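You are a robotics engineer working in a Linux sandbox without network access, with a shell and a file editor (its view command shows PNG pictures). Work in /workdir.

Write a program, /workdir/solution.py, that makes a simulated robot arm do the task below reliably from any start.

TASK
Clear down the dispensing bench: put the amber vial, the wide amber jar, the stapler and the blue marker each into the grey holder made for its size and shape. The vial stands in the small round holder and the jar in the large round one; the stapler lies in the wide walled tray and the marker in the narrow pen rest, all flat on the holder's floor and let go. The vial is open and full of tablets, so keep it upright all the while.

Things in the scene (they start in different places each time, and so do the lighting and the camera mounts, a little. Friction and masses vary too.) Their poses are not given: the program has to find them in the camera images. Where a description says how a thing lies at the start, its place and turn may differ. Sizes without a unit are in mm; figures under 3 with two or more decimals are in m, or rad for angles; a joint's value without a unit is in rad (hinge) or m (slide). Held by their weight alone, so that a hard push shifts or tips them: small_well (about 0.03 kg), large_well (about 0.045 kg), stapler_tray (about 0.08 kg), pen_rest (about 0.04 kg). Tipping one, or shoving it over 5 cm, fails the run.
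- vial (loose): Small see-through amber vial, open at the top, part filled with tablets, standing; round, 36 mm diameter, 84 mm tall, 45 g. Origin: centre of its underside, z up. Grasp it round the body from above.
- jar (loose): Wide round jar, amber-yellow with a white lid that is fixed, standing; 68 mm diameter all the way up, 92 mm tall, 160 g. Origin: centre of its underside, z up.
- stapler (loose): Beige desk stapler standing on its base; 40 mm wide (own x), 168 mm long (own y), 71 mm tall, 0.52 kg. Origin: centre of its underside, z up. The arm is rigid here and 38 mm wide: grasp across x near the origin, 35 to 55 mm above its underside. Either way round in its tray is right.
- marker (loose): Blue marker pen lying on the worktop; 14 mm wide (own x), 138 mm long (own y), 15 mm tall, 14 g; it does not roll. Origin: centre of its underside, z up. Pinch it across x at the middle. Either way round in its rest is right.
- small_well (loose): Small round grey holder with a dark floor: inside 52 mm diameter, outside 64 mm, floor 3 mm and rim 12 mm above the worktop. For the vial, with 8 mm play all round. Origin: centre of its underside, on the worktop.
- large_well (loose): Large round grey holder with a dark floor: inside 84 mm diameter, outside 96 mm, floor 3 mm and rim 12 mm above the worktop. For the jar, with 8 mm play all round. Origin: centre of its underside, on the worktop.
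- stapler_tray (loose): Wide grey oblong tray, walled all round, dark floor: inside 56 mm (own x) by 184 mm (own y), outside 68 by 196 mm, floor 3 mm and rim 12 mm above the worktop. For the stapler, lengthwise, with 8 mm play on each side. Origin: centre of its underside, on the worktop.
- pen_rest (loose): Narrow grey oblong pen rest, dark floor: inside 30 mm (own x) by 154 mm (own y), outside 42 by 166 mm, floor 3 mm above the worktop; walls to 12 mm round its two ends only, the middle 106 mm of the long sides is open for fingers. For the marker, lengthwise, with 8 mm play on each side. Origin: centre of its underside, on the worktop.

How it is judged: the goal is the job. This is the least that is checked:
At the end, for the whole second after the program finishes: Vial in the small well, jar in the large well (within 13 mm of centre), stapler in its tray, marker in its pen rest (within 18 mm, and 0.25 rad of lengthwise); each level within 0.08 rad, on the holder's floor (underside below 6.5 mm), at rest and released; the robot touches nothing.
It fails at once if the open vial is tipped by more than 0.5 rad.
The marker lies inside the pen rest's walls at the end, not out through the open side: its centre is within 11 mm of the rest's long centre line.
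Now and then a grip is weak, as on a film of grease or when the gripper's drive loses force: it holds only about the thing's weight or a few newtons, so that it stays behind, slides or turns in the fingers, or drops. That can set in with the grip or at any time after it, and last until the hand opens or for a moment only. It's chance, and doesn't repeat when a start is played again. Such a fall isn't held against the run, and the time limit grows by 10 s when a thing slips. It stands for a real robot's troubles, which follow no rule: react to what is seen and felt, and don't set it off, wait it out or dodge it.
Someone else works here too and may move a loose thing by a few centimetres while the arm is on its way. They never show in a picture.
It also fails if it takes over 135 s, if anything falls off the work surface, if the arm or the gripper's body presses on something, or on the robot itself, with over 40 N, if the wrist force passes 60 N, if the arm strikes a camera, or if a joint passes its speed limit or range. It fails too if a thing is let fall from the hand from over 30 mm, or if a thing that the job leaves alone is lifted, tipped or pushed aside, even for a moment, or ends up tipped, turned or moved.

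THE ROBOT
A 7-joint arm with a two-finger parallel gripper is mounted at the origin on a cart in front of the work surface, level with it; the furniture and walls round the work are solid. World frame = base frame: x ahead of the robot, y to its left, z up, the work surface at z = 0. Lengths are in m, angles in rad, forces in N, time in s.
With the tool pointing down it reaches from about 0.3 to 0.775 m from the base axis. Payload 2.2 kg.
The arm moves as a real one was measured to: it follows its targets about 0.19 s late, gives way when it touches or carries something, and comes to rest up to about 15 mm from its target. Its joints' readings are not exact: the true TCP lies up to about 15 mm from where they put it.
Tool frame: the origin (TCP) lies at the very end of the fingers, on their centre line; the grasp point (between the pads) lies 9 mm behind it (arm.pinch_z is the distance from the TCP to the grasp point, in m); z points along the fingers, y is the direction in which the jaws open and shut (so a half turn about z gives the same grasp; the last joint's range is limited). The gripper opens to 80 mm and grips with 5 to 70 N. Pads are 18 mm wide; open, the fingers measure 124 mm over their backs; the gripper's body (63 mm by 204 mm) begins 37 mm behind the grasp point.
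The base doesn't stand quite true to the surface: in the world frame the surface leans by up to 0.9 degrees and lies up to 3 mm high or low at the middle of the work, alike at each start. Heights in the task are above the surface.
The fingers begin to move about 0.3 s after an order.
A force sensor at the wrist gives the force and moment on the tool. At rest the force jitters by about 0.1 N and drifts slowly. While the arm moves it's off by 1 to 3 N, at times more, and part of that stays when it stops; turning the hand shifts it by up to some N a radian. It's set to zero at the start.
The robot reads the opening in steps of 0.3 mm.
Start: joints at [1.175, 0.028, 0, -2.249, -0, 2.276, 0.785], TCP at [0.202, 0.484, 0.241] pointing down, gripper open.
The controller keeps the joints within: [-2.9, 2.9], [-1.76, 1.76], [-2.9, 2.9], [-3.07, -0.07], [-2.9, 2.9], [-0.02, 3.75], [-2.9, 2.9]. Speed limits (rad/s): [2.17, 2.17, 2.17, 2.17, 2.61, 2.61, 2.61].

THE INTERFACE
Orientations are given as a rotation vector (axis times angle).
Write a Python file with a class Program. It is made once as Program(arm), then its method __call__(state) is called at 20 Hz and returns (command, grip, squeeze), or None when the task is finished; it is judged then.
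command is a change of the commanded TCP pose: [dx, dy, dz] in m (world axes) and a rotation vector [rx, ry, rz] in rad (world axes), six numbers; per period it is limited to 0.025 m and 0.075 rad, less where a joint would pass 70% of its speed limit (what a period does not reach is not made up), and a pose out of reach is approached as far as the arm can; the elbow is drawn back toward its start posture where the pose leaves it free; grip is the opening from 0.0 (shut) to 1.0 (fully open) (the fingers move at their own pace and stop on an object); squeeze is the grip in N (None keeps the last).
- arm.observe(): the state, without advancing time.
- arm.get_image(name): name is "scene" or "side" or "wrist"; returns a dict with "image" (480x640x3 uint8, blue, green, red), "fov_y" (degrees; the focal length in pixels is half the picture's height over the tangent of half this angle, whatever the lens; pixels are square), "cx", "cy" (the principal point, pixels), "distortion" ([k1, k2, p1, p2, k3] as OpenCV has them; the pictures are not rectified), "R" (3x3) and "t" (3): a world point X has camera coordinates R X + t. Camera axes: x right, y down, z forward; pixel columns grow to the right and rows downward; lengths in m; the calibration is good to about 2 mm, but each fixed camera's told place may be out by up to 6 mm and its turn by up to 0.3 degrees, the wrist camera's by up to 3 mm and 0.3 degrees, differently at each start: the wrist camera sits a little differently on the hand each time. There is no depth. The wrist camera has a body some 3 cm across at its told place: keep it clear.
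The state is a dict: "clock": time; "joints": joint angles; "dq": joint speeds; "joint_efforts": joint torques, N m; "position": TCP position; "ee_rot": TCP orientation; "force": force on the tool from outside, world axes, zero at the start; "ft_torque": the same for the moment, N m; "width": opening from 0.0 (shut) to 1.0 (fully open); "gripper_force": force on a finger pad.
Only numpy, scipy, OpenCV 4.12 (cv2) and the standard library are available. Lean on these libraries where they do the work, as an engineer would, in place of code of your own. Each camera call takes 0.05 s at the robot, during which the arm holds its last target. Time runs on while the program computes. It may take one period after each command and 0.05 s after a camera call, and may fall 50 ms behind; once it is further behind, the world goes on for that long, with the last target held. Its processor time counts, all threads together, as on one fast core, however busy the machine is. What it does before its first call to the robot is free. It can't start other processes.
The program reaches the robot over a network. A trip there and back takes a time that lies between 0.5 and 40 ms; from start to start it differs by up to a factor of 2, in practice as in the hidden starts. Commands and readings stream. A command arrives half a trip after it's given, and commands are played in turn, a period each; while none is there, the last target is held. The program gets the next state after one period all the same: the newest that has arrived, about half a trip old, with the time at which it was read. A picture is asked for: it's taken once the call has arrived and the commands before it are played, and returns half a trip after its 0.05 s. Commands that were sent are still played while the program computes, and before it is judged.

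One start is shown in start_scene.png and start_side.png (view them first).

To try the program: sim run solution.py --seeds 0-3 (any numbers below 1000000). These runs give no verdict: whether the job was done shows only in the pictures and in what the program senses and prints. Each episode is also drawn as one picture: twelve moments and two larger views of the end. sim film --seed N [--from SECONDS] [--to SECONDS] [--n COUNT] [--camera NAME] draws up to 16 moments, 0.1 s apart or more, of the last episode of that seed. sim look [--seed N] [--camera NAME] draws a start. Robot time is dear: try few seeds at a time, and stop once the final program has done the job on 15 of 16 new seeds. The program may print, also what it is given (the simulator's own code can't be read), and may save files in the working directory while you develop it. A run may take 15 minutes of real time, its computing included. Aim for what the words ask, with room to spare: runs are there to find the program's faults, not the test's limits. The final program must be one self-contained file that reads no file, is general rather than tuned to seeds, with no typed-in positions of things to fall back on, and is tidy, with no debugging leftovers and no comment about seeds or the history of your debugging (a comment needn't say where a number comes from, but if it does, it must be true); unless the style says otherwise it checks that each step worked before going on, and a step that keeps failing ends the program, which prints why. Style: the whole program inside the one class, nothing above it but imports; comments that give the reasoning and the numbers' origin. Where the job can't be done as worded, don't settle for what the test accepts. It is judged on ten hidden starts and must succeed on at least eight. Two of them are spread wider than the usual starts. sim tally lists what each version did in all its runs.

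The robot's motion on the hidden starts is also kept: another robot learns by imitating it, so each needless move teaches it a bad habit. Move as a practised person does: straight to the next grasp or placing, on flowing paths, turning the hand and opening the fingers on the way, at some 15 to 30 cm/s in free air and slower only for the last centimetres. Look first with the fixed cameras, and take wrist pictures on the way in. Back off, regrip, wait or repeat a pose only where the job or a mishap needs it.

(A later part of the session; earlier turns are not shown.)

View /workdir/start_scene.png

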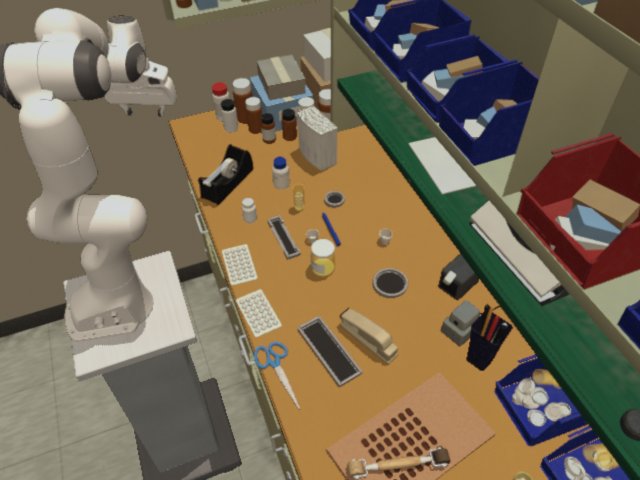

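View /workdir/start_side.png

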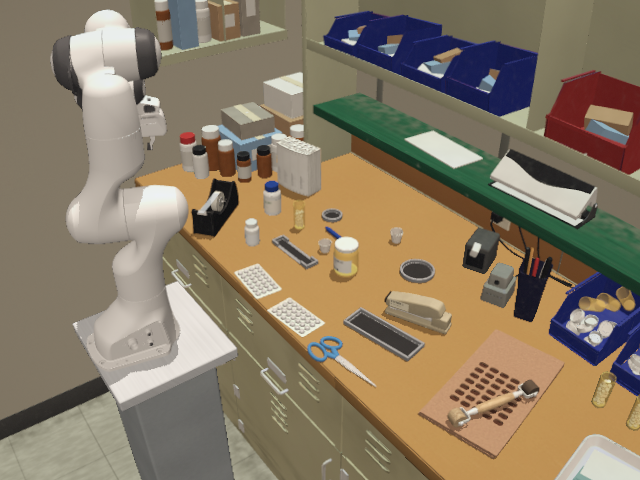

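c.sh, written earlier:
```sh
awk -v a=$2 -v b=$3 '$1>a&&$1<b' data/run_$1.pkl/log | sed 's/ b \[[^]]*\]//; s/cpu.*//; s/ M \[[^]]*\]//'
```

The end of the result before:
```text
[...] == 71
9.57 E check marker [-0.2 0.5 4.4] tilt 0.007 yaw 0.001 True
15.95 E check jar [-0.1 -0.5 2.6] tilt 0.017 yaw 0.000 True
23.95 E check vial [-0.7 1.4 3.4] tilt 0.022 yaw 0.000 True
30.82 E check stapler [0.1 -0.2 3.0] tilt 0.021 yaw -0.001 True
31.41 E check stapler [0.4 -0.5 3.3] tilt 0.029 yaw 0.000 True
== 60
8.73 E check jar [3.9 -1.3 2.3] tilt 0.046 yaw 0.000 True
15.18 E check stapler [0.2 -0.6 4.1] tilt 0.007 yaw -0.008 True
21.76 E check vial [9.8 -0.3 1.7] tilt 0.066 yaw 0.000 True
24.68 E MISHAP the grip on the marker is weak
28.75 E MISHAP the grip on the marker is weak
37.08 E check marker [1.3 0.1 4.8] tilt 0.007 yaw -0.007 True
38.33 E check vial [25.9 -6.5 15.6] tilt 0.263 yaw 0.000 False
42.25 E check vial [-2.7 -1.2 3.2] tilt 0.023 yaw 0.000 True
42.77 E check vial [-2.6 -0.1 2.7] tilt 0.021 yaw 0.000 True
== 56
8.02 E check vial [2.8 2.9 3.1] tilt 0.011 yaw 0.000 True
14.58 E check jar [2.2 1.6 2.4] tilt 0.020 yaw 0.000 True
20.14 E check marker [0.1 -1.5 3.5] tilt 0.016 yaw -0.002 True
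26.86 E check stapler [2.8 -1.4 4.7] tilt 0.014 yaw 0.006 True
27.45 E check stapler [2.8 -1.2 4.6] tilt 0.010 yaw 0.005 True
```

```bash
cd /workdir; bash c.sh 45 2.5 10.3 | grep -v ' v ' | awk '$2!="T"||NR%2==0'; bash c.sh 45 15 21 | grep -v ' [Tv] '; echo; bash c.sh 60 15.5 22 | grep -v ' v ' | awk '$2!="T"||NR%2==0&&$1>17'; bash c.sh 60 37 43 | grep -v ' [Tv] '
```

```text
2.58 T [464.0 359.6 221.1 1189.9 -5.4 -2.4] tg [525.4 327.0 206.9 1192.2] dr [-2.7 -1.5 0.7 -2.6] F [-0.7 0.1 -0.4] w 58.1/58 g 0.0 
2.68 T [490.2 347.7 215.3 1191.4 -7.0 -5.6] tg [550.8 314.8 199.9 1194.3] dr [-3.3 -2.0 1.0 -2.0] F [-0.6 0.8 0.2] w 58.1/58 g 0.0 
2.73 V 4 wrist vial True [633.7 264.2 -0.0] [0.0 0.1 0.8] d [10.7 -15.8 -0.0] 0.08/1.00 0.69/1.00 0.16/1.00 0.01/1.00
2.73 T [503.3 341.9 212.2 1192.1 -8.0 -7.6] tg [564.8 306.7 196.2 1215.3] dr [-3.6 -2.2 1.2 -1.8] F [-0.8 0.6 -0.0] w 58.1/58 g 0.0 
2.92 T [551.2 320.3 199.1 1194.9 -10.6 -15.4] tg [593.2 289.4 188.8 1282.2] dr [-8.5 -1.4 3.1 0.4] F [2.0 -1.0 0.6] w 58.1/58 g 0.0 
3.02 T [567.8 311.6 192.5 1210.0 -5.8 -16.5] tg [615.3 275.8 182.5 1360.0] dr [-9.4 -0.8 5.5 -0.8] F [-0.2 0.4 0.5] w 58.1/58 g 0.0 
3.12 V 5 wrist vial True [632.6 264.7 0.0] [0.0 0.4 1.5] d [-1.1 0.5 0.0] 0.66/1.00
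3.27 T [611.9 281.7 180.7 1357.3 10.0 -8.1] tg [630.8 266.1 170.2 1480.0] dr [-2.3 -2.0 3.1 -13.5] F [1.1 0.1 0.0] w 58.1/58 g 0.0 
3.37 T [624.4 270.6 175.0 1399.4 7.7 -7.5] tg [632.9 264.6 153.7 1560.0] dr [-3.0 1.7 4.1 -2.1] F [2.0 -1.2 -0.4] w 58.1/58 g 0.0 
3.47 T [628.9 265.1 168.9 1453.3 6.3 -2.2] tg [632.9 264.5 129.3 1629.1] dr [-0.7 2.7 3.5 -1.4] F [-0.0 -0.3 0.5] w 58.1/58 g 0.0 
3.52 V 6 wrist vial True [633.4 266.8 0.1] [-0.4 0.8 5.5] d [0.8 2.1 0.1] 0.95/1.00
3.52 T [629.8 263.9 164.7 1486.6 4.1 -1.7] tg [632.9 264.8 117.5 1653.7] dr [0.2 2.4 2.5 -3.4] F [0.0 -1.0 1.0] w 58.1/58 g 0.0 
3.72 T [631.2 263.2 128.9 1611.6 1.1 -8.3] tg [633.1 265.6 98.6 1684.4] dr [1.6 0.8 6.8 -1.2] F [0.5 0.1 -0.7] w 58.1/58 g 0.0 
3.82 T [630.7 263.2 112.9 1641.4 3.2 -5.9] tg [633.3 266.2 84.7 1697.7] dr [1.5 0.9 10.7 -1.4] F [0.5 -0.2 -0.6] w 58.1/58 g 0.0 
3.92 T [629.5 263.9 101.0 1666.1 3.2 -2.2] tg [633.4 266.6 74.4 1701.8] dr [2.4 0.7 6.8 1.3] F [-0.3 0.3 -0.2] w 58.1/58 g 0.0 
4.02 T [628.4 264.7 90.6 1681.7 2.0 1.5] tg [633.4 266.8 66.7 1702.2] dr [3.1 0.6 1.8 5.4] F [-0.1 0.1 0.2] w 58.1/58 g 0.0 
4.12 T [628.3 265.4 81.1 1689.0 -0.1 4.6] tg [633.5 266.9 61.0 1701.5] dr [2.8 0.4 -0.9 6.3] F [-0.5 0.3 0.3] w 58.1/58 g 0.0 
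4.22 T [629.3 266.1 72.8 1691.4 -2.2 6.6] tg [633.5 266.9 56.8 1700.8] dr [1.7 0.2 -1.6 5.4] F [-0.1 0.1 -0.0] w 58.1/58 g 0.0 
4.32 T [631.2 266.7 66.2 1691.4 -4.4 7.3] tg [633.5 266.9 53.7 1700.3] dr [0.4 -0.1 -1.6 5.5] F [-0.3 0.0 0.3] w 58.1/58 g 0.0 
4.42 e arrived False
4.47 T [634.1 267.4 59.1 1690.1 -7.0 6.3] tg [633.5 266.9 53.1 1700.2] dr [-1.0 -0.5 -1.3 5.9] F [0.0 0.3 -0.2] w 58.1/0 g 0.0 
4.57 T [635.1 267.6 55.9 1690.7 -7.1 5.3] tg [633.5 266.9 53.1 1700.2] dr [-1.2 -0.4 -0.9 4.7] F [-0.0 0.1 -0.5] w 58.1/0 g 0.0 
4.67 T [635.0 267.5 54.8 1693.0 -5.5 6.0] tg [633.5 266.9 53.1 1700.2] dr [-0.7 -0.3 -0.9 2.9] F [-0.2 0.1 0.1] w 58.1/0 g 0.0 
4.77 T [634.9 267.6 54.8 1695.8 -4.0 5.7] tg [633.5 266.9 53.1 1700.2] dr [-0.7 -0.5 -1.0 1.2] F [-0.1 0.0 0.3] w 57.8/0 g 0.0 
4.87 T [634.9 267.8 54.8 1698.6 -2.5 5.4] tg [633.5 266.9 53.1 1700.2] dr [-0.7 -0.6 -0.9 -0.1] F [0.0 0.2 0.1] w 51.0/0 g 0.0 
4.97 T [635.0 268.0 54.8 1700.8 -1.6 4.4] tg [633.5 266.9 53.1 1700.2] dr [-0.9 -0.6 -0.9 -1.1] F [-0.5 -0.0 0.1] w 41.5/0 g 0.0 
5.07 T [635.2 268.0 54.8 1702.4 -1.0 3.3] tg [633.5 266.9 53.1 1700.2] dr [-1.2 -0.7 -1.2 -2.0] F [-0.1 -0.0 -0.2] w 34.2/0 g 20.0 
5.12 e place vial
5.12 T [635.3 268.0 54.8 1702.9 -0.8 2.7] tg [633.5 266.9 54.5 1700.2] dr [-1.5 -0.8 -1.3 -2.5] F [-0.1 -0.1 0.1] w 34.2/0 g 20.0 
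5.22 T [635.6 267.9 54.8 1703.8 -0.7 1.8] tg [633.5 266.9 62.3 1700.2] dr [-1.4 -0.6 -1.0 -2.5] F [-0.1 0.1 0.2] w 34.2/0 g 20.0 
5.32 T [635.7 267.7 55.0 1704.7 -0.4 1.4] tg [633.5 266.9 78.3 1700.2] dr [-1.2 -0.4 0.2 -2.6] F [-0.2 0.3 -0.9] w 34.2/0 g 20.0 
5.42 T [636.4 267.7 57.7 1706.9 0.6 -2.2] tg [633.5 266.9 98.3 1700.2] dr [-1.8 -0.5 2.3 -4.3] F [-0.4 0.5 -1.5] w 34.2/0 g 20.0 
5.52 T [636.8 267.6 67.2 1711.3 3.1 -5.4] tg [633.5 266.9 118.3 1700.2] dr [-2.0 -0.4 4.0 -7.6] F [-0.9 0.2 -2.0] w 34.2/0 g 20.0 
5.62 T [636.7 267.5 84.5 1716.0 6.0 -4.2] tg [633.5 266.9 138.3 1700.2] dr [-1.6 -0.3 3.7 -10.2] F [0.5 0.2 -1.3] w 34.2/0 g 20.0 
5.72 H 7 [-0.9 -0.0 54.7] [1.2 0.0] ('[-1.4 0.1 55.7]', '[-4.5 2.5]') 0.85/0.54
5.72 V 7 wrist small well False [415.8 -53.4 0.0] [0.4 -0.2 1.5] d [0.0 0.0 0.0]
5.72 T [636.2 267.7 106.0 1717.9 6.2 -2.2] tg [633.3 266.7 158.0 1700.4] dr [-1.2 -0.5 1.8 -10.0] F [-0.6 0.0 -0.5] w 34.2/0 g 20.0 
5.92 T [634.4 268.0 148.5 1714.5 2.1 -1.9] tg [631.7 264.2 171.4 1702.7] dr [-0.3 -0.9 -5.8 -8.6] F [0.5 -0.0 1.6] w 34.2/0 g 20.0 
6.02 T [632.9 267.6 160.9 1713.8 0.8 -3.2] tg [626.8 257.2 177.2 1709.3] dr [0.7 -0.6 -8.0 -6.5] F [-0.5 0.3 0.8] w 34.2/0 g 20.0 
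6.12 T [630.8 265.9 168.1 1713.8 1.2 -4.0] tg [617.3 243.1 178.8 1722.5] dr [1.0 -0.6 -3.6 -5.3] F [0.4 1.1 0.3] w 34.2/0 g 20.0 
6.22 T [626.7 260.2 172.0 1710.3 2.6 -3.6] tg [606.1 226.8 179.0 1737.8] dr [1.2 -0.2 1.3 1.1] F [0.7 1.4 -0.1] w 34.2/0 g 20.0 
6.32 T [619.9 248.9 174.3 1712.0 2.8 -7.4] tg [595.0 210.5 179.2 1753.1] dr [1.1 0.6 3.1 6.1] F [0.7 0.6 -0.2] w 34.2/0 g 20.0 
6.42 T [610.6 233.3 176.4 1721.2 1.4 -10.9] tg [583.8 194.1 179.3 1768.4] dr [0.7 1.6 2.3 8.5] F [-0.2 0.4 -0.3] w 34.2/0 g 20.0 
6.47 H 8 [-0.9 -0.0 54.7] [1.2 0.0] ('[-1.5 0.1 55.8]', '[-3.8 2.7]') 0.85/0.54
6.47 V 8 wrist small well False [415.8 -53.4 0.0] [0.4 -0.2 1.5] d [0.0 0.0 0.0] - 0.01/0.60 - 0.04/0.37
6.61 T [590.5 201.2 179.5 1747.0 -1.1 -12.7] tg [572.7 177.8 179.3 1783.7] dr [1.2 4.5 -0.3 9.8] F [-0.3 -0.1 -0.0] w 34.2/0 g 20.0 
6.71 T [580.9 188.6 180.6 1755.3 -2.1 -11.6] tg [561.6 161.5 179.1 1799.1] dr [3.2 5.7 -1.4 11.0] F [-1.0 0.0 0.1] w 34.2/0 g 20.0 
6.81 T [572.7 179.7 181.0 1768.0 -2.5 -11.9] tg [550.4 145.2 178.8 1814.4] dr [3.5 3.0 -1.7 8.0] F [0.4 0.7 0.2] w 34.2/0 g 20.0 
6.91 T [563.7 168.7 180.0 1784.0 -2.0 -11.3] tg [539.3 128.8 178.4 1829.7] dr [2.9 0.4 -0.7 5.2] F [0.1 0.6 -0.0] w 34.2/0 g 20.0 
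7.01 T [554.1 154.2 178.6 1799.8 -1.1 -9.8] tg [528.1 112.5 177.9 1845.0] dr [1.6 -1.0 0.5 5.3] F [1.0 1.0 -0.7] w 34.2/0 g 20.0 
7.11 T [544.1 137.5 177.5 1815.1 -0.3 -8.4] tg [517.0 96.2 176.8 1860.3] dr [0.6 -0.2 1.1 5.9] F [-0.6 0.4 -0.1] w 34.2/0 g 20.0 
7.21 H 9 [-0.9 -0.0 54.7] [1.2 0.0] ('[-1.4 0.1 55.6]', '[-4.0 2.8]') 0.82/0.54
7.21 V 9 wrist small well True [424.5 -58.5 0.0] [0.5 -0.3 1.3] d [8.8 -5.1 -0.0] 0.98/0.49
7.21 V 9 wrist jar True [583.3 142.9 -0.3] [0.2 0.2 -0.0] d [5.3 -8.1 -0.3] 0.96/0.94 0.96/0.94 0.09/1.00 0.06/0.47
7.35 T [516.0 99.7 176.6 1854.2 -2.9 -3.8] tg [503.9 71.6 168.7 1882.3] dr [3.4 -0.0 0.1 2.4] F [-0.3 -0.3 -0.3] w 34.2/0 g 20.0 
7.45 T [507.0 87.7 175.0 1862.4 -3.5 -3.6] tg [497.0 55.6 160.0 1896.1] dr [5.1 1.1 -0.1 4.2] F [-0.2 -0.3 -0.3] w 34.2/0 g 20.0 
7.55 T [502.4 78.6 171.7 1873.0 -2.7 -7.6] tg [489.1 40.1 151.1 1909.8] dr [3.3 -1.0 -0.7 3.3] F [-0.6 1.4 -0.4] w 34.2/0 g 20.0 
7.65 H 10 [-0.9 -0.0 54.7] [1.2 0.0] ('[-1.5 0.1 55.7]', '[-4.0 2.8]') 0.81/0.54
7.65 V 10 wrist small well True [425.3 -57.9 0.2] [0.9 -0.7 1.3] d [-0.4 -0.7 0.0] 0.98/0.68
7.65 V 10 wrist jar True [583.9 142.1 -0.4] [0.2 0.6 -0.3] d [0.5 0.6 -0.1] 0.99/1.00
7.79 T [489.3 40.7 151.3 1896.9 2.6 -12.1] tg [475.7 17.7 137.7 1930.3] dr [1.0 2.8 1.7 9.5] F [0.2 -0.1 -1.4] w 34.2/0 g 20.0 
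7.89 T [482.6 27.8 144.0 1902.9 3.2 -8.7] tg [466.1 3.0 128.7 1944.0] dr [2.2 5.1 3.0 11.6] F [0.3 -0.4 -0.5] w 34.2/0 g 20.0 
7.99 T [477.3 19.5 138.5 1915.3 3.9 -7.3] tg [456.4 -11.5 119.6 1957.6] dr [1.2 2.6 2.3 7.5] F [0.0 0.6 0.7] w 34.2/0 g 20.0 
8.04 H 11 [-0.9 -0.0 54.7] [1.2 0.0] ('[-1.5 0.1 55.7]', '[-4.0 2.9]') 0.81/0.54
8.04 V 11 wrist small well True [425.9 -57.6 0.2] [1.3 -0.9 0.7] d [-0.1 -0.3 -0.0] 0.98/0.62
8.04 V 11 wrist marker True [633.5 7.2 -0.3] [0.4 -0.0 -0.6] d [13.5 0.2 -0.3] 0.97/1.00 0.97/1.00 0.32/1.00 0.43/1.00 0.08/0.88
8.04 T [474.1 15.1 135.3 1923.4 4.3 -6.8] tg [451.5 -18.8 115.0 1964.4] dr [0.7 1.1 1.9 4.7] F [-0.2 0.8 0.4] w 34.2/0 g 20.0 
8.24 T [457.4 -8.0 120.7 1951.5 9.2 -4.7] tg [441.8 -33.3 105.8 1978.0] dr [1.5 0.4 1.3 1.7] F [-1.2 -0.7 -1.5] w 34.2/0 g 20.0 
8.34 T [451.4 -16.6 116.1 1959.9 9.4 -2.9] tg [432.9 -46.5 96.8 1990.3] dr [2.2 1.2 1.1 0.7] F [0.0 0.7 -0.3] w 34.2/0 g 20.0 
8.44 H 12 [-0.9 -0.0 54.7] [1.2 0.0] ('[-1.4 0.1 55.6]', '[-4.3 2.7]') 0.74/0.54
8.44 V 12 wrist small well True [426.4 -57.6 0.2] [1.4 -0.9 0.4] d [0.0 -0.0 -0.0] 0.98/0.59
8.44 T [445.1 -25.6 110.5 1973.6 8.8 -2.4] tg [427.8 -54.1 86.7 1997.4] dr [0.9 -1.0 -0.4 -2.3] F [-0.1 0.8 0.9] w 34.2/0 g 20.0 
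8.64 T [431.7 -47.4 92.5 1992.0 5.9 3.8] tg [426.3 -56.3 76.9 1999.5] dr [0.2 -0.3 2.0 -0.2] F [-0.6 0.2 -1.3] w 34.2/0 g 20.0 
8.74 T [429.1 -52.8 85.4 1994.5 4.9 8.0] tg [426.0 -56.8 69.3 1999.9] dr [0.0 0.8 3.8 1.1] F [-0.1 0.0 -0.3] w 34.2/0 g 20.0 
8.84 T [427.9 -55.0 78.0 1995.9 4.8 9.3] tg [426.0 -56.9 63.7 2000.0] dr [-0.5 0.0 3.3 1.7] F [-0.1 0.3 -0.9] w 34.2/0 g 20.0 
8.94 T [426.6 -55.5 70.3 1997.2 3.9 10.8] tg [426.0 -56.9 59.5 2000.0] dr [-0.1 -0.9 2.8 1.2] F [-0.5 0.4 -0.9] w 34.2/0 g 20.0 
9.04 T [426.3 -55.6 64.0 1998.5 2.4 11.7] tg [426.0 -56.9 56.4 2000.0] dr [-0.1 -0.8 2.4 0.3] F [-0.3 -0.1 -0.8] w 34.2/0 g 20.0 
9.14 e arrived False
9.19 T [428.6 -56.5 60.1 1999.9 2.8 5.6] tg [426.0 -56.9 54.1 2000.0] dr [-2.3 0.1 -0.5 -0.2] F [0.1 0.2 0.0] w 34.2/0 g 20.0 
9.24 e let_go vial
9.24 T [429.3 -56.8 60.0 2000.3 2.6 3.2] tg [426.0 -56.9 60.0 2000.0] dr [-2.5 0.3 -2.0 -0.4] F [0.2 0.3 1.0] w 34.2/58 g 20.0 
9.34 T [429.8 -57.2 59.9 2000.8 1.7 -0.2] tg [426.0 -56.9 60.0 2000.0] dr [-3.2 0.4 -3.4 -0.8] F [-0.8 0.4 5.4] w 34.2/58 g 19.9 
9.44 T [429.9 -57.4 60.0 2000.3 1.3 -1.2] tg [426.0 -56.9 60.0 2000.0] dr [-3.7 0.5 -3.4 -0.3] F [-0.0 0.3 2.0] w 34.2/58 g 20.0 
9.54 T [429.9 -57.4 60.0 2000.3 1.3 -1.2] tg [426.0 -56.9 60.0 2000.0] dr [-3.9 0.5 -1.2 -0.3] F [-0.2 0.4 1.8] w 34.2/58 g 20.0 
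9.64 e pick jar
9.69 T [429.8 -57.3 60.0 2000.6 1.0 -1.3] tg [426.0 -56.9 64.1 2000.0] dr [-3.0 0.2 0.0 -0.4] F [-0.3 0.4 0.4] w 41.0/58 g 0.0 
9.79 T [429.8 -57.1 59.9 2000.5 0.6 -1.5] tg [426.0 -56.9 76.2 2000.0] dr [-2.0 0.1 0.5 -0.3] F [-0.1 0.5 0.4] w 50.5/58 g 0.0 
9.89 T [429.1 -56.9 61.0 2000.3 -1.7 0.5] tg [426.3 -56.5 94.8 2000.0] dr [-1.2 -0.1 2.1 -0.0] F [0.0 0.1 -0.6] w 57.1/58 g 0.0 
9.99 T [427.8 -55.9 68.0 2004.5 -7.3 4.3] tg [428.8 -53.3 107.8 2000.0] dr [-0.4 -0.9 3.2 -4.1] F [-0.3 -0.2 -1.1] w 57.8/58 g 0.0 
10.09 T [427.8 -54.5 83.6 2009.0 -13.0 6.8] tg [435.9 -44.4 115.2 2000.0] dr [-0.7 -1.3 1.3 -6.6] F [0.0 0.5 -0.8] w 58.1/58 g 0.0 
10.19 V 13 wrist small well True [426.3 -57.8 0.2] [1.4 -0.9 0.5] d [0.1 -0.1 -0.0] 0.98/0.71
10.19 V 13 wrist jar False [584.2 142.3 -0.3] [0.1 0.4 -0.0] d [0.0 0.0 0.0]
10.19 V 13 wrist vial True [431.4 -69.4 4.8] [-143.9 13.9 302.5] d [1.8 -11.5 1.6] 0.84/1.00
10.19 E check vial [5.1 -11.7 4.7] tilt 0.144 yaw 0.000 False
10.19 T [429.9 -52.6 100.9 2007.9 -14.0 2.1] tg [448.7 -28.3 121.2 2000.0] dr [-1.1 -0.5 -1.3 -3.7] F [-0.3 -0.3 0.7] w 58.1/80 g 0.0 
15.82 V 18 wrist vial False [430.9 -69.9 4.7] [-143.4 13.7 302.5] d [0.0 0.0 0.0] - - 0.00/0.29 0.00/0.38
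15.82 V 18 wrist jar True [620.2 180.2 -0.3] [2.1 7.1 -1.1] d [0.8 1.0 -0.3] 0.99/1.00
16.21 V 19 wrist vial True [430.2 -72.0 4.0] [-166.9 35.1 307.5] d [-0.7 -2.1 -0.7] 0.82/0.49
16.21 E check vial [4.4 -13.6 3.9] tilt 0.170 yaw 0.000 False
16.60 V 20 wrist vial True [430.7 -71.8 4.2] [-169.7 29.2 307.4] d [0.4 0.1 0.2] 0.90/0.69
16.60 E check vial [5.0 -13.7 4.2] tilt 0.172 yaw 0.000 False
16.60 V 20 wrist marker True [633.3 6.8 -0.5] [0.5 0.0 -0.6] d [0.0 0.2 -0.1] 0.93/1.00
17.49 e arrived False
18.19 e place vial
18.19 H 21 [-7.9 0.0 53.3] [159.5 -0.0] ('[-7.1 0.2 51.9]', '[168.2 3.2]') 0.54/0.62 0.58/0.63 0.05/1.00
18.19 V 21 wrist small well True [425.9 -58.1 0.1] [2.0 -1.3 -0.5] d [0.1 0.0 0.0] 0.98/0.74
18.59 H 22 [-7.9 0.0 53.3] [159.5 -0.0] ('[-7.2 0.2 52.0]', '[168.9 3.4]') 0.60/0.62 0.61/0.63 0.03/1.00
18.59 V 22 wrist small well True [426.0 -58.1 0.2] [2.1 -1.3 -0.6] d [0.1 -0.0 0.0] 0.98/0.74
18.99 H 23 [-7.9 0.0 53.3] [159.5 -0.0] ('[-7.1 0.2 51.9]', '[168.8 3.6]') 0.60/0.62 0.60/0.63 0.01/1.00
18.99 V 23 wrist small well True [425.9 -58.1 0.1] [2.1 -1.3 -0.4] d [0.1 0.0 -0.0] 0.98/0.74
19.68 e arrived False
19.73 e let_go vial
20.13 e pick stapler
20.68 V 24 wrist small well True [425.8 -57.9 0.1] [2.1 -1.2 0.0] d [-0.1 0.0 -0.0] 0.90/0.69
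20.68 V 24 wrist stapler False [569.0 -245.0 0.0] [0.0 0.0 -130.9] d [0.0 0.0 0.0]
20.68 V 24 wrist vial True [424.3 -52.0 3.1] [10.7 8.1 317.5] d [-6.3 8.7 -0.1] 0.88/1.00
20.68 E check vial [-1.5 5.9 2.9] tilt 0.013 yaw 0.000 True

15.56 V 20 wrist vial True [695.1 -149.1 -0.1] [0.4 0.6 -2.5] d [3.1 8.9 -0.1] 0.77/0.64 0.76/0.64 0.05/1.00 0.22/0.52
15.94 V 21 wrist vial True [696.1 -146.6 -0.2] [1.0 0.5 -7.1] d [1.0 2.5 -0.0] 0.20/0.70 0.65/0.74 0.08/1.00 0.02/1.00
16.32 V 22 wrist vial True [695.9 -147.9 -0.1] [1.3 1.5 -8.0] d [-0.1 -1.1 0.1] 0.90/0.96
17.00 e arrived False
17.10 T [694.5 -148.3 57.4 2696.5 1.0 7.1] tg [696.0 -148.0 52.9 2700.0] dr [0.6 0.1 -0.9 1.3] F [0.0 1.7 -0.3] w 58.1/0 g 0.0 
17.20 T [694.6 -148.3 55.3 2698.7 0.4 10.4] tg [696.0 -148.0 52.9 2700.0] dr [0.7 0.1 -1.0 -0.1] F [-0.2 1.2 -0.4] w 58.1/0 g 0.0 
17.30 T [694.7 -148.4 55.1 2701.2 1.1 12.8] tg [696.0 -148.0 52.9 2700.0] dr [0.6 0.3 -1.4 -1.6] F [0.3 1.1 -0.1] w 58.1/0 g 0.0 
17.40 T [695.0 -148.6 55.4 2702.8 1.9 13.1] tg [696.0 -148.0 52.9 2700.0] dr [0.4 0.4 -1.5 -2.0] F [0.1 1.4 0.0] w 54.1/0 g 0.0 
17.50 T [695.2 -148.7 55.5 2703.2 1.6 11.4] tg [696.0 -148.0 52.9 2700.0] dr [0.4 0.4 -1.4 -1.7] F [0.3 1.1 0.0] w 44.8/0 g 0.0 
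17.60 T [695.1 -148.7 55.4 2702.9 0.7 8.9] tg [696.0 -148.0 52.9 2700.0] dr [0.6 0.4 -1.5 -1.7] F [0.1 1.2 0.2] w 34.9/0 g 0.4 
17.65 e place vial
17.65 T [695.2 -148.7 55.4 2702.6 0.4 7.5] tg [696.0 -148.0 54.4 2700.0] dr [0.6 0.5 -1.8 -1.8] F [-0.0 1.1 0.0] w 34.4/0 g 20.0 
17.75 T [695.3 -148.8 55.4 2702.2 0.0 5.7] tg [696.0 -148.0 62.1 2700.0] dr [0.4 0.5 -1.4 -1.2] F [0.0 1.2 0.5] w 34.4/0 g 20.0 
17.85 T [695.6 -148.6 55.7 2702.2 0.0 3.7] tg [696.0 -148.0 78.2 2700.0] dr [0.1 0.2 -0.2 -1.1] F [0.3 1.1 -0.8] w 34.4/0 g 20.0 
17.95 T [696.5 -147.8 58.6 2702.9 1.3 -2.0] tg [694.9 -147.1 95.0 2700.0] dr [-0.7 -0.4 1.5 -1.8] F [-0.0 1.5 -1.7] w 34.4/0 g 20.0 
18.05 T [697.2 -147.1 68.9 2701.8 -0.8 -8.6] tg [690.4 -143.5 103.2 2700.0] dr [-1.0 -0.7 2.0 -0.6] F [-0.2 1.2 -1.1] w 34.4/0 g 20.0 
18.15 T [697.6 -146.5 84.6 2698.8 -0.8 -13.0] tg [679.7 -135.1 106.1 2700.0] dr [-1.9 -0.3 0.7 1.9] F [0.2 1.0 -0.2] w 34.4/0 g 20.0 
18.25 H 23 [-0.3 0.0 55.5] [-2.4 -0.0] ('[-1.0 0.3 55.0]', '[-10.7 0.2]') 0.98/0.59
18.25 V 23 wrist small well False [427.5 -116.5 1.4] [0.6 -1.1 3.6] d [0.0 0.0 0.0]
18.25 T [695.2 -144.3 97.1 2698.1 5.5 -15.9] tg [664.1 -123.1 106.5 2700.0] dr [-2.2 0.1 0.1 1.4] F [1.1 0.2 -0.1] w 34.4/0 g 20.0 
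18.43 T [675.4 -130.4 105.1 2706.1 6.1 -7.6] tg [647.7 -111.6 106.6 2700.0] dr [3.2 -3.1 0.4 -6.3] F [-0.3 1.5 -0.5] w 34.4/0 g 20.0 
18.53 T [664.0 -122.0 106.2 2707.9 6.8 -3.5] tg [630.8 -101.0 106.6 2700.0] dr [4.8 -4.3 -0.0 -7.1] F [-0.0 1.6 -0.6] w 34.4/0 g 20.0 
18.63 T [651.8 -113.6 106.0 2708.6 10.1 -1.0] tg [613.0 -91.9 106.4 2700.0] dr [3.1 -3.0 0.4 -7.2] F [0.3 0.6 -0.5] w 34.4/0 g 20.0 
18.73 T [637.5 -104.5 105.3 2709.0 11.7 0.7] tg [594.3 -84.7 106.0 2700.0] dr [1.3 -1.6 1.2 -7.7] F [0.2 0.9 -1.4] w 34.4/0 g 20.0 
18.83 T [621.2 -95.6 104.5 2709.7 12.2 2.0] tg [574.9 -80.0 105.3 2700.0] dr [0.4 -1.0 1.9 -8.6] F [1.0 1.8 -0.4] w 34.4/0 g 20.0 
18.93 T [603.4 -88.1 103.8 2710.9 12.6 3.3] tg [555.0 -78.1 104.3 2700.0] dr [0.2 -0.6 2.3 -9.8] F [0.6 1.3 -0.4] w 34.4/0 g 20.0 
18.98 H 24 [-0.3 0.0 55.5] [-2.4 -0.0] ('[-1.0 0.3 55.0]', '[-10.7 -0.2]') 0.98/0.59
18.98 V 24 wrist small well False [427.5 -116.7 1.1] [0.9 -1.3 4.2] d [0.0 0.0 0.0] 0.69/0.26
19.11 T [569.4 -81.5 102.3 2711.7 12.3 3.8] tg [535.1 -78.9 103.0 2700.0] dr [2.3 1.3 2.8 -10.9] F [-0.2 1.7 -0.5] w 34.4/0 g 20.0 
19.21 T [553.0 -80.7 102.3 2709.6 11.5 6.0] tg [515.4 -82.3 101.4 2700.0] dr [3.8 2.0 2.0 -8.2] F [-0.4 1.8 -1.0] w 34.4/0 g 20.0 
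19.31 T [539.0 -80.6 102.3 2707.1 12.5 5.4] tg [496.2 -87.5 99.7 2700.0] dr [3.1 1.4 1.0 -5.6] F [0.5 1.8 -0.2] w 34.4/0 g 20.0 
19.36 H 25 [-0.3 0.0 55.5] [-2.4 -0.0] ('[-1.0 0.3 54.9]', '[-10.5 -0.2]') 0.98/0.59
19.36 V 25 wrist small well True [427.4 -114.1 0.7] [1.5 -0.8 2.6] d [-0.5 2.6 -0.5] 0.93/1.00
19.49 T [510.5 -83.6 99.8 2701.6 10.7 -0.3] tg [477.4 -93.4 97.9 2700.0] dr [0.2 -0.4 1.1 -0.9] F [-0.9 1.0 -1.1] w 34.4/0 g 20.0 
19.59 T [496.4 -87.9 98.7 2698.5 8.5 -1.5] tg [458.9 -100.2 95.9 2700.0] dr [1.1 0.7 1.1 1.7] F [-0.2 1.5 -0.6] w 34.4/0 g 20.0 
19.69 T [483.6 -92.1 97.6 2697.5 7.8 -3.6] tg [442.2 -107.3 93.5 2700.0] dr [0.6 0.7 0.9 2.4] F [0.7 1.9 -0.4] w 34.4/0 g 20.0 
19.74 H 26 [-0.3 0.0 55.5] [-2.4 -0.0] ('[-1.0 0.3 54.9]', '[-11.0 -0.1]') 0.98/0.59
19.74 V 26 wrist small well True [427.5 -113.3 0.5] [1.6 -0.5 1.6] d [0.1 0.8 -0.2] 0.99/1.00
19.74 V 26 wrist marker False [464.0 31.0 0.0] [0.0 0.0 -130.9] d [0.0 0.0 0.0] 0.47/0.74 0.47/0.74 0.03/1.00 0.53/0.74 0.06/1.00
19.74 T [476.2 -94.9 96.5 2697.3 7.2 -4.3] tg [435.9 -109.9 91.5 2700.0] dr [0.5 0.9 1.2 2.4] F [-0.0 1.2 -0.7] w 34.4/0 g 20.0 
19.93 T [448.6 -107.0 91.8 2695.7 4.1 -3.6] tg [429.2 -112.6 84.1 2700.0] dr [0.3 2.4 2.5 3.9] F [-1.6 0.6 -0.7] w 34.4/0 g 20.0 
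20.02 T [440.0 -110.6 89.5 2695.6 3.0 -2.7] tg [427.5 -113.2 75.1 2700.0] dr [0.0 2.1 2.4 3.6] F [-0.7 1.0 0.5] w 34.4/0 g 20.0 
20.12 H 27 [-0.3 0.0 55.5] [-2.4 -0.0] ('[-1.0 0.3 54.9]', '[-11.0 0.3]') 0.98/0.57
20.12 V 27 wrist small well True [428.7 -112.6 0.3] [1.5 -0.2 1.8] d [1.2 0.7 -0.2] 0.98/0.72
20.12 T [435.4 -112.2 84.2 2695.8 1.1 -1.8] tg [427.4 -113.1 68.2 2700.0] dr [-1.9 0.5 2.7 2.9] F [-0.6 0.9 0.3] w 34.4/0 g 20.0 
20.31 T [432.6 -112.8 70.8 2692.3 -4.5 -0.1] tg [427.7 -112.9 63.0 2700.0] dr [-3.6 -0.4 3.4 5.7] F [0.0 1.6 -1.0] w 34.4/0 g 20.0 
20.41 T [431.4 -113.0 65.4 2691.3 -7.3 0.5] tg [428.1 -112.7 59.2 2700.0] dr [-1.7 -0.0 3.9 5.0] F [-0.1 1.1 -0.6] w 34.4/0 g 20.0 
20.51 T [431.0 -113.2 61.4 2690.7 -7.0 0.5] tg [428.2 -112.6 56.8 2700.0] dr [-1.4 0.2 2.9 4.9] F [-0.4 1.0 -0.9] w 34.4/0 g 20.0 
20.56 e arrived False
20.56 T [430.9 -113.2 59.8 2690.6 -6.3 0.4] tg [428.2 -112.6 55.9 2700.0] dr [-1.5 0.3 2.4 5.0] F [0.1 1.3 -0.9] w 34.4/0 g 20.0 
20.66 T [431.0 -113.2 57.3 2690.5 -4.7 0.0] tg [428.2 -112.6 54.1 2700.0] dr [-1.6 0.3 1.6 5.1] F [-0.0 1.4 -1.1] w 34.4/0 g 20.0 
20.76 T [431.1 -113.2 55.7 2690.5 -3.1 -0.3] tg [428.2 -112.6 52.3 2700.0] dr [-1.6 0.4 1.0 5.1] F [-0.1 1.1 -0.8] w 34.4/0 g 20.0 
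20.81 e let_go vial
20.81 T [431.2 -113.3 55.1 2690.5 -2.2 -0.5] tg [428.2 -112.6 55.1 2700.0] dr [-1.6 0.4 0.7 5.1] F [-0.7 1.6 1.7] w 34.4/58 g 20.0 
20.91 T [432.0 -113.5 55.1 2690.6 1.8 -1.2] tg [428.2 -112.6 55.1 2700.0] dr [-3.0 0.8 -0.7 7.1] F [0.0 1.4 1.8] w 34.4/58 g 20.0 
21.01 T [431.9 -113.5 55.1 2694.1 1.9 -1.2] tg [428.2 -112.6 55.1 2700.0] dr [-3.5 0.8 -1.3 5.2] F [0.1 0.8 1.7] w 34.4/58 g 20.0 
21.11 T [431.9 -113.5 55.1 2696.8 1.8 -1.2] tg [428.2 -112.6 55.1 2700.0] dr [-3.6 0.9 -0.5 3.1] F [0.2 1.0 1.7] w 34.4/58 g 20.0 
21.21 e pick marker
21.26 T [431.1 -113.3 54.6 2698.4 0.3 -0.9] tg [428.2 -112.6 59.2 2700.0] dr [-2.1 0.5 0.4 1.2] F [0.0 1.0 -0.1] w 42.7/58 g 0.0 
21.36 T [430.2 -113.0 54.3 2699.0 -1.1 -0.6] tg [428.2 -112.6 71.3 2700.0] dr [-0.7 0.1 1.1 0.2] F [0.0 1.2 -0.3] w 52.5/58 g 0.0 
21.46 T [429.3 -112.8 56.5 2701.6 0.6 -0.9] tg [428.3 -112.5 90.9 2699.0] dr [-0.1 0.0 1.4 -1.9] F [0.4 1.3 -1.2] w 57.3/58 g 0.0 
21.56 T [428.1 -112.5 65.7 2705.2 -1.2 -0.3] tg [428.7 -110.6 106.2 2682.6] dr [0.5 -0.2 0.6 -4.2] F [-0.1 1.2 -1.4] w 57.8/58 g 0.0 
21.66 T [427.8 -112.4 83.7 2705.8 -4.3 0.5] tg [430.1 -105.1 112.6 2634.3] dr [0.3 0.1 -2.8 -5.3] F [0.2 1.5 -1.1] w 58.1/58 g 0.0 
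21.76 V 28 wrist small well True [429.4 -112.4 0.2] [1.6 -0.1 1.5] d [0.7 0.3 -0.0] 0.98/0.71
21.76 V 28 wrist marker True [468.1 36.3 -0.2] [0.2 -0.0 -174.0] d [4.1 5.3 -0.2] 0.74/0.66 0.01/0.82 0.75/0.66 0.65/0.67 0.65/0.67
21.76 V 28 wrist vial True [439.2 -112.6 2.0] [10.2 -65.0 -20.0] d [7.9 0.7 -1.3] 0.90/1.00
21.76 E check vial [9.8 -0.3 1.7] tilt 0.066 yaw 0.000 True
21.76 T [428.5 -112.2 102.6 2692.3 -0.7 -0.2] tg [432.7 -95.0 115.6 2546.1] dr [-0.1 1.1 -5.8 -2.3] F [0.3 0.7 1.5] w 58.1/36 g 0.0 
21.94 T [430.3 -104.1 117.4 2609.7 8.6 -2.3] tg [436.8 -80.6 118.6 2420.0] dr [0.2 0.2 -4.7 9.8] F [0.3 1.1 0.7] w 58.1/36 g 0.0 
37.08 V 45 wrist pen rest True [458.7 -399.6 0.6] [-0.7 -0.0 -174.3] d [-0.3 0.9 0.6] 0.88/0.80
37.08 V 45 wrist vial False [438.5 -111.4 3.3] [10.8 -64.0 -19.6] d [0.0 0.0 0.0]
37.08 V 45 wrist marker True [460.0 -399.7 5.3] [2.1 6.7 -180.9] d [1.4 -0.6 2.3] 0.85/1.00
37.08 E check marker [1.3 0.1 4.8] tilt 0.007 yaw -0.007 True
37.57 V 46 wrist vial False [439.1 -111.4 3.4] [10.3 -64.1 -19.6] d [0.0 0.0 0.0]
37.94 V 47 wrist vial False [440.3 -111.2 3.5] [9.7 -64.8 -19.4] d [0.0 0.0 0.0]
38.33 V 48 wrist vial True [456.3 -113.1 15.4] [-51.4 -257.6 -18.7] d [15.8 -2.0 11.8] 0.69/1.00
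38.33 E check vial [25.9 -6.5 15.6] tilt 0.263 yaw 0.000 False
39.21 e arrived False
39.86 e place vial
39.86 H 49 [-2.9 -0.0 63.9] [-11.5 6.9] ('[-2.9 -0.0 63.9]', '[-11.5 6.9]') 0.99/0.76
39.86 V 49 wrist small well True [431.4 -111.1 -0.4] [0.2 -0.5 -28.8] d [0.4 -4.7 -0.3] 0.98/0.66
40.23 H 50 [-2.9 -0.0 63.9] [-11.5 6.9] ('[-3.2 -0.3 64.1]', '[-10.6 10.6]') 0.99/0.77
40.23 V 50 wrist small well True [432.2 -111.2 -0.3] [0.1 -0.4 -28.2] d [0.7 -0.2 0.1] 0.98/0.68
40.62 H 51 [-2.9 -0.0 63.9] [-11.5 6.9] ('[-3.2 -0.3 64.2]', '[-10.8 11.0]') 0.96/0.77
40.62 V 51 wrist small well True [432.3 -110.9 -0.5] [0.2 -0.5 -28.0] d [0.0 0.3 -0.2] 0.98/0.71
41.20 e arrived False
41.30 e let_go vial
41.70 e withdraw vial
42.25 V 52 wrist small well True [432.6 -111.1 -0.5] [0.2 -0.4 -28.0] d [0.2 -0.1 -0.0] 0.98/0.71
42.25 V 52 wrist vial True [429.8 -112.2 2.7] [-8.1 21.2 -21.6] d [-1.9 -2.0 0.1] 0.92/1.00
42.25 E check vial [-2.7 -1.2 3.2] tilt 0.023 yaw 0.000 True
42.52 e arrived False
42.77 V 53 wrist vial True [430.0 -111.1 2.2] [3.3 21.1 -21.8] d [0.1 1.1 -0.4] 0.92/1.00
42.77 E check vial [-2.6 -0.1 2.7] tilt 0.021 yaw 0.000 True
42.77 E errors [-3.6 6.9 13.3 -6.7 34.3 -0.8 -12.1 -6.7 -8.0 -0.1 -1.3 2.5 -0.5 -1.5 -5.9 0.5 -1.8 -1.8 1.9 1.4 -1.0 -1.1 0.8 -1.9 3.9 -0.8 1.3 -2.6]
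```

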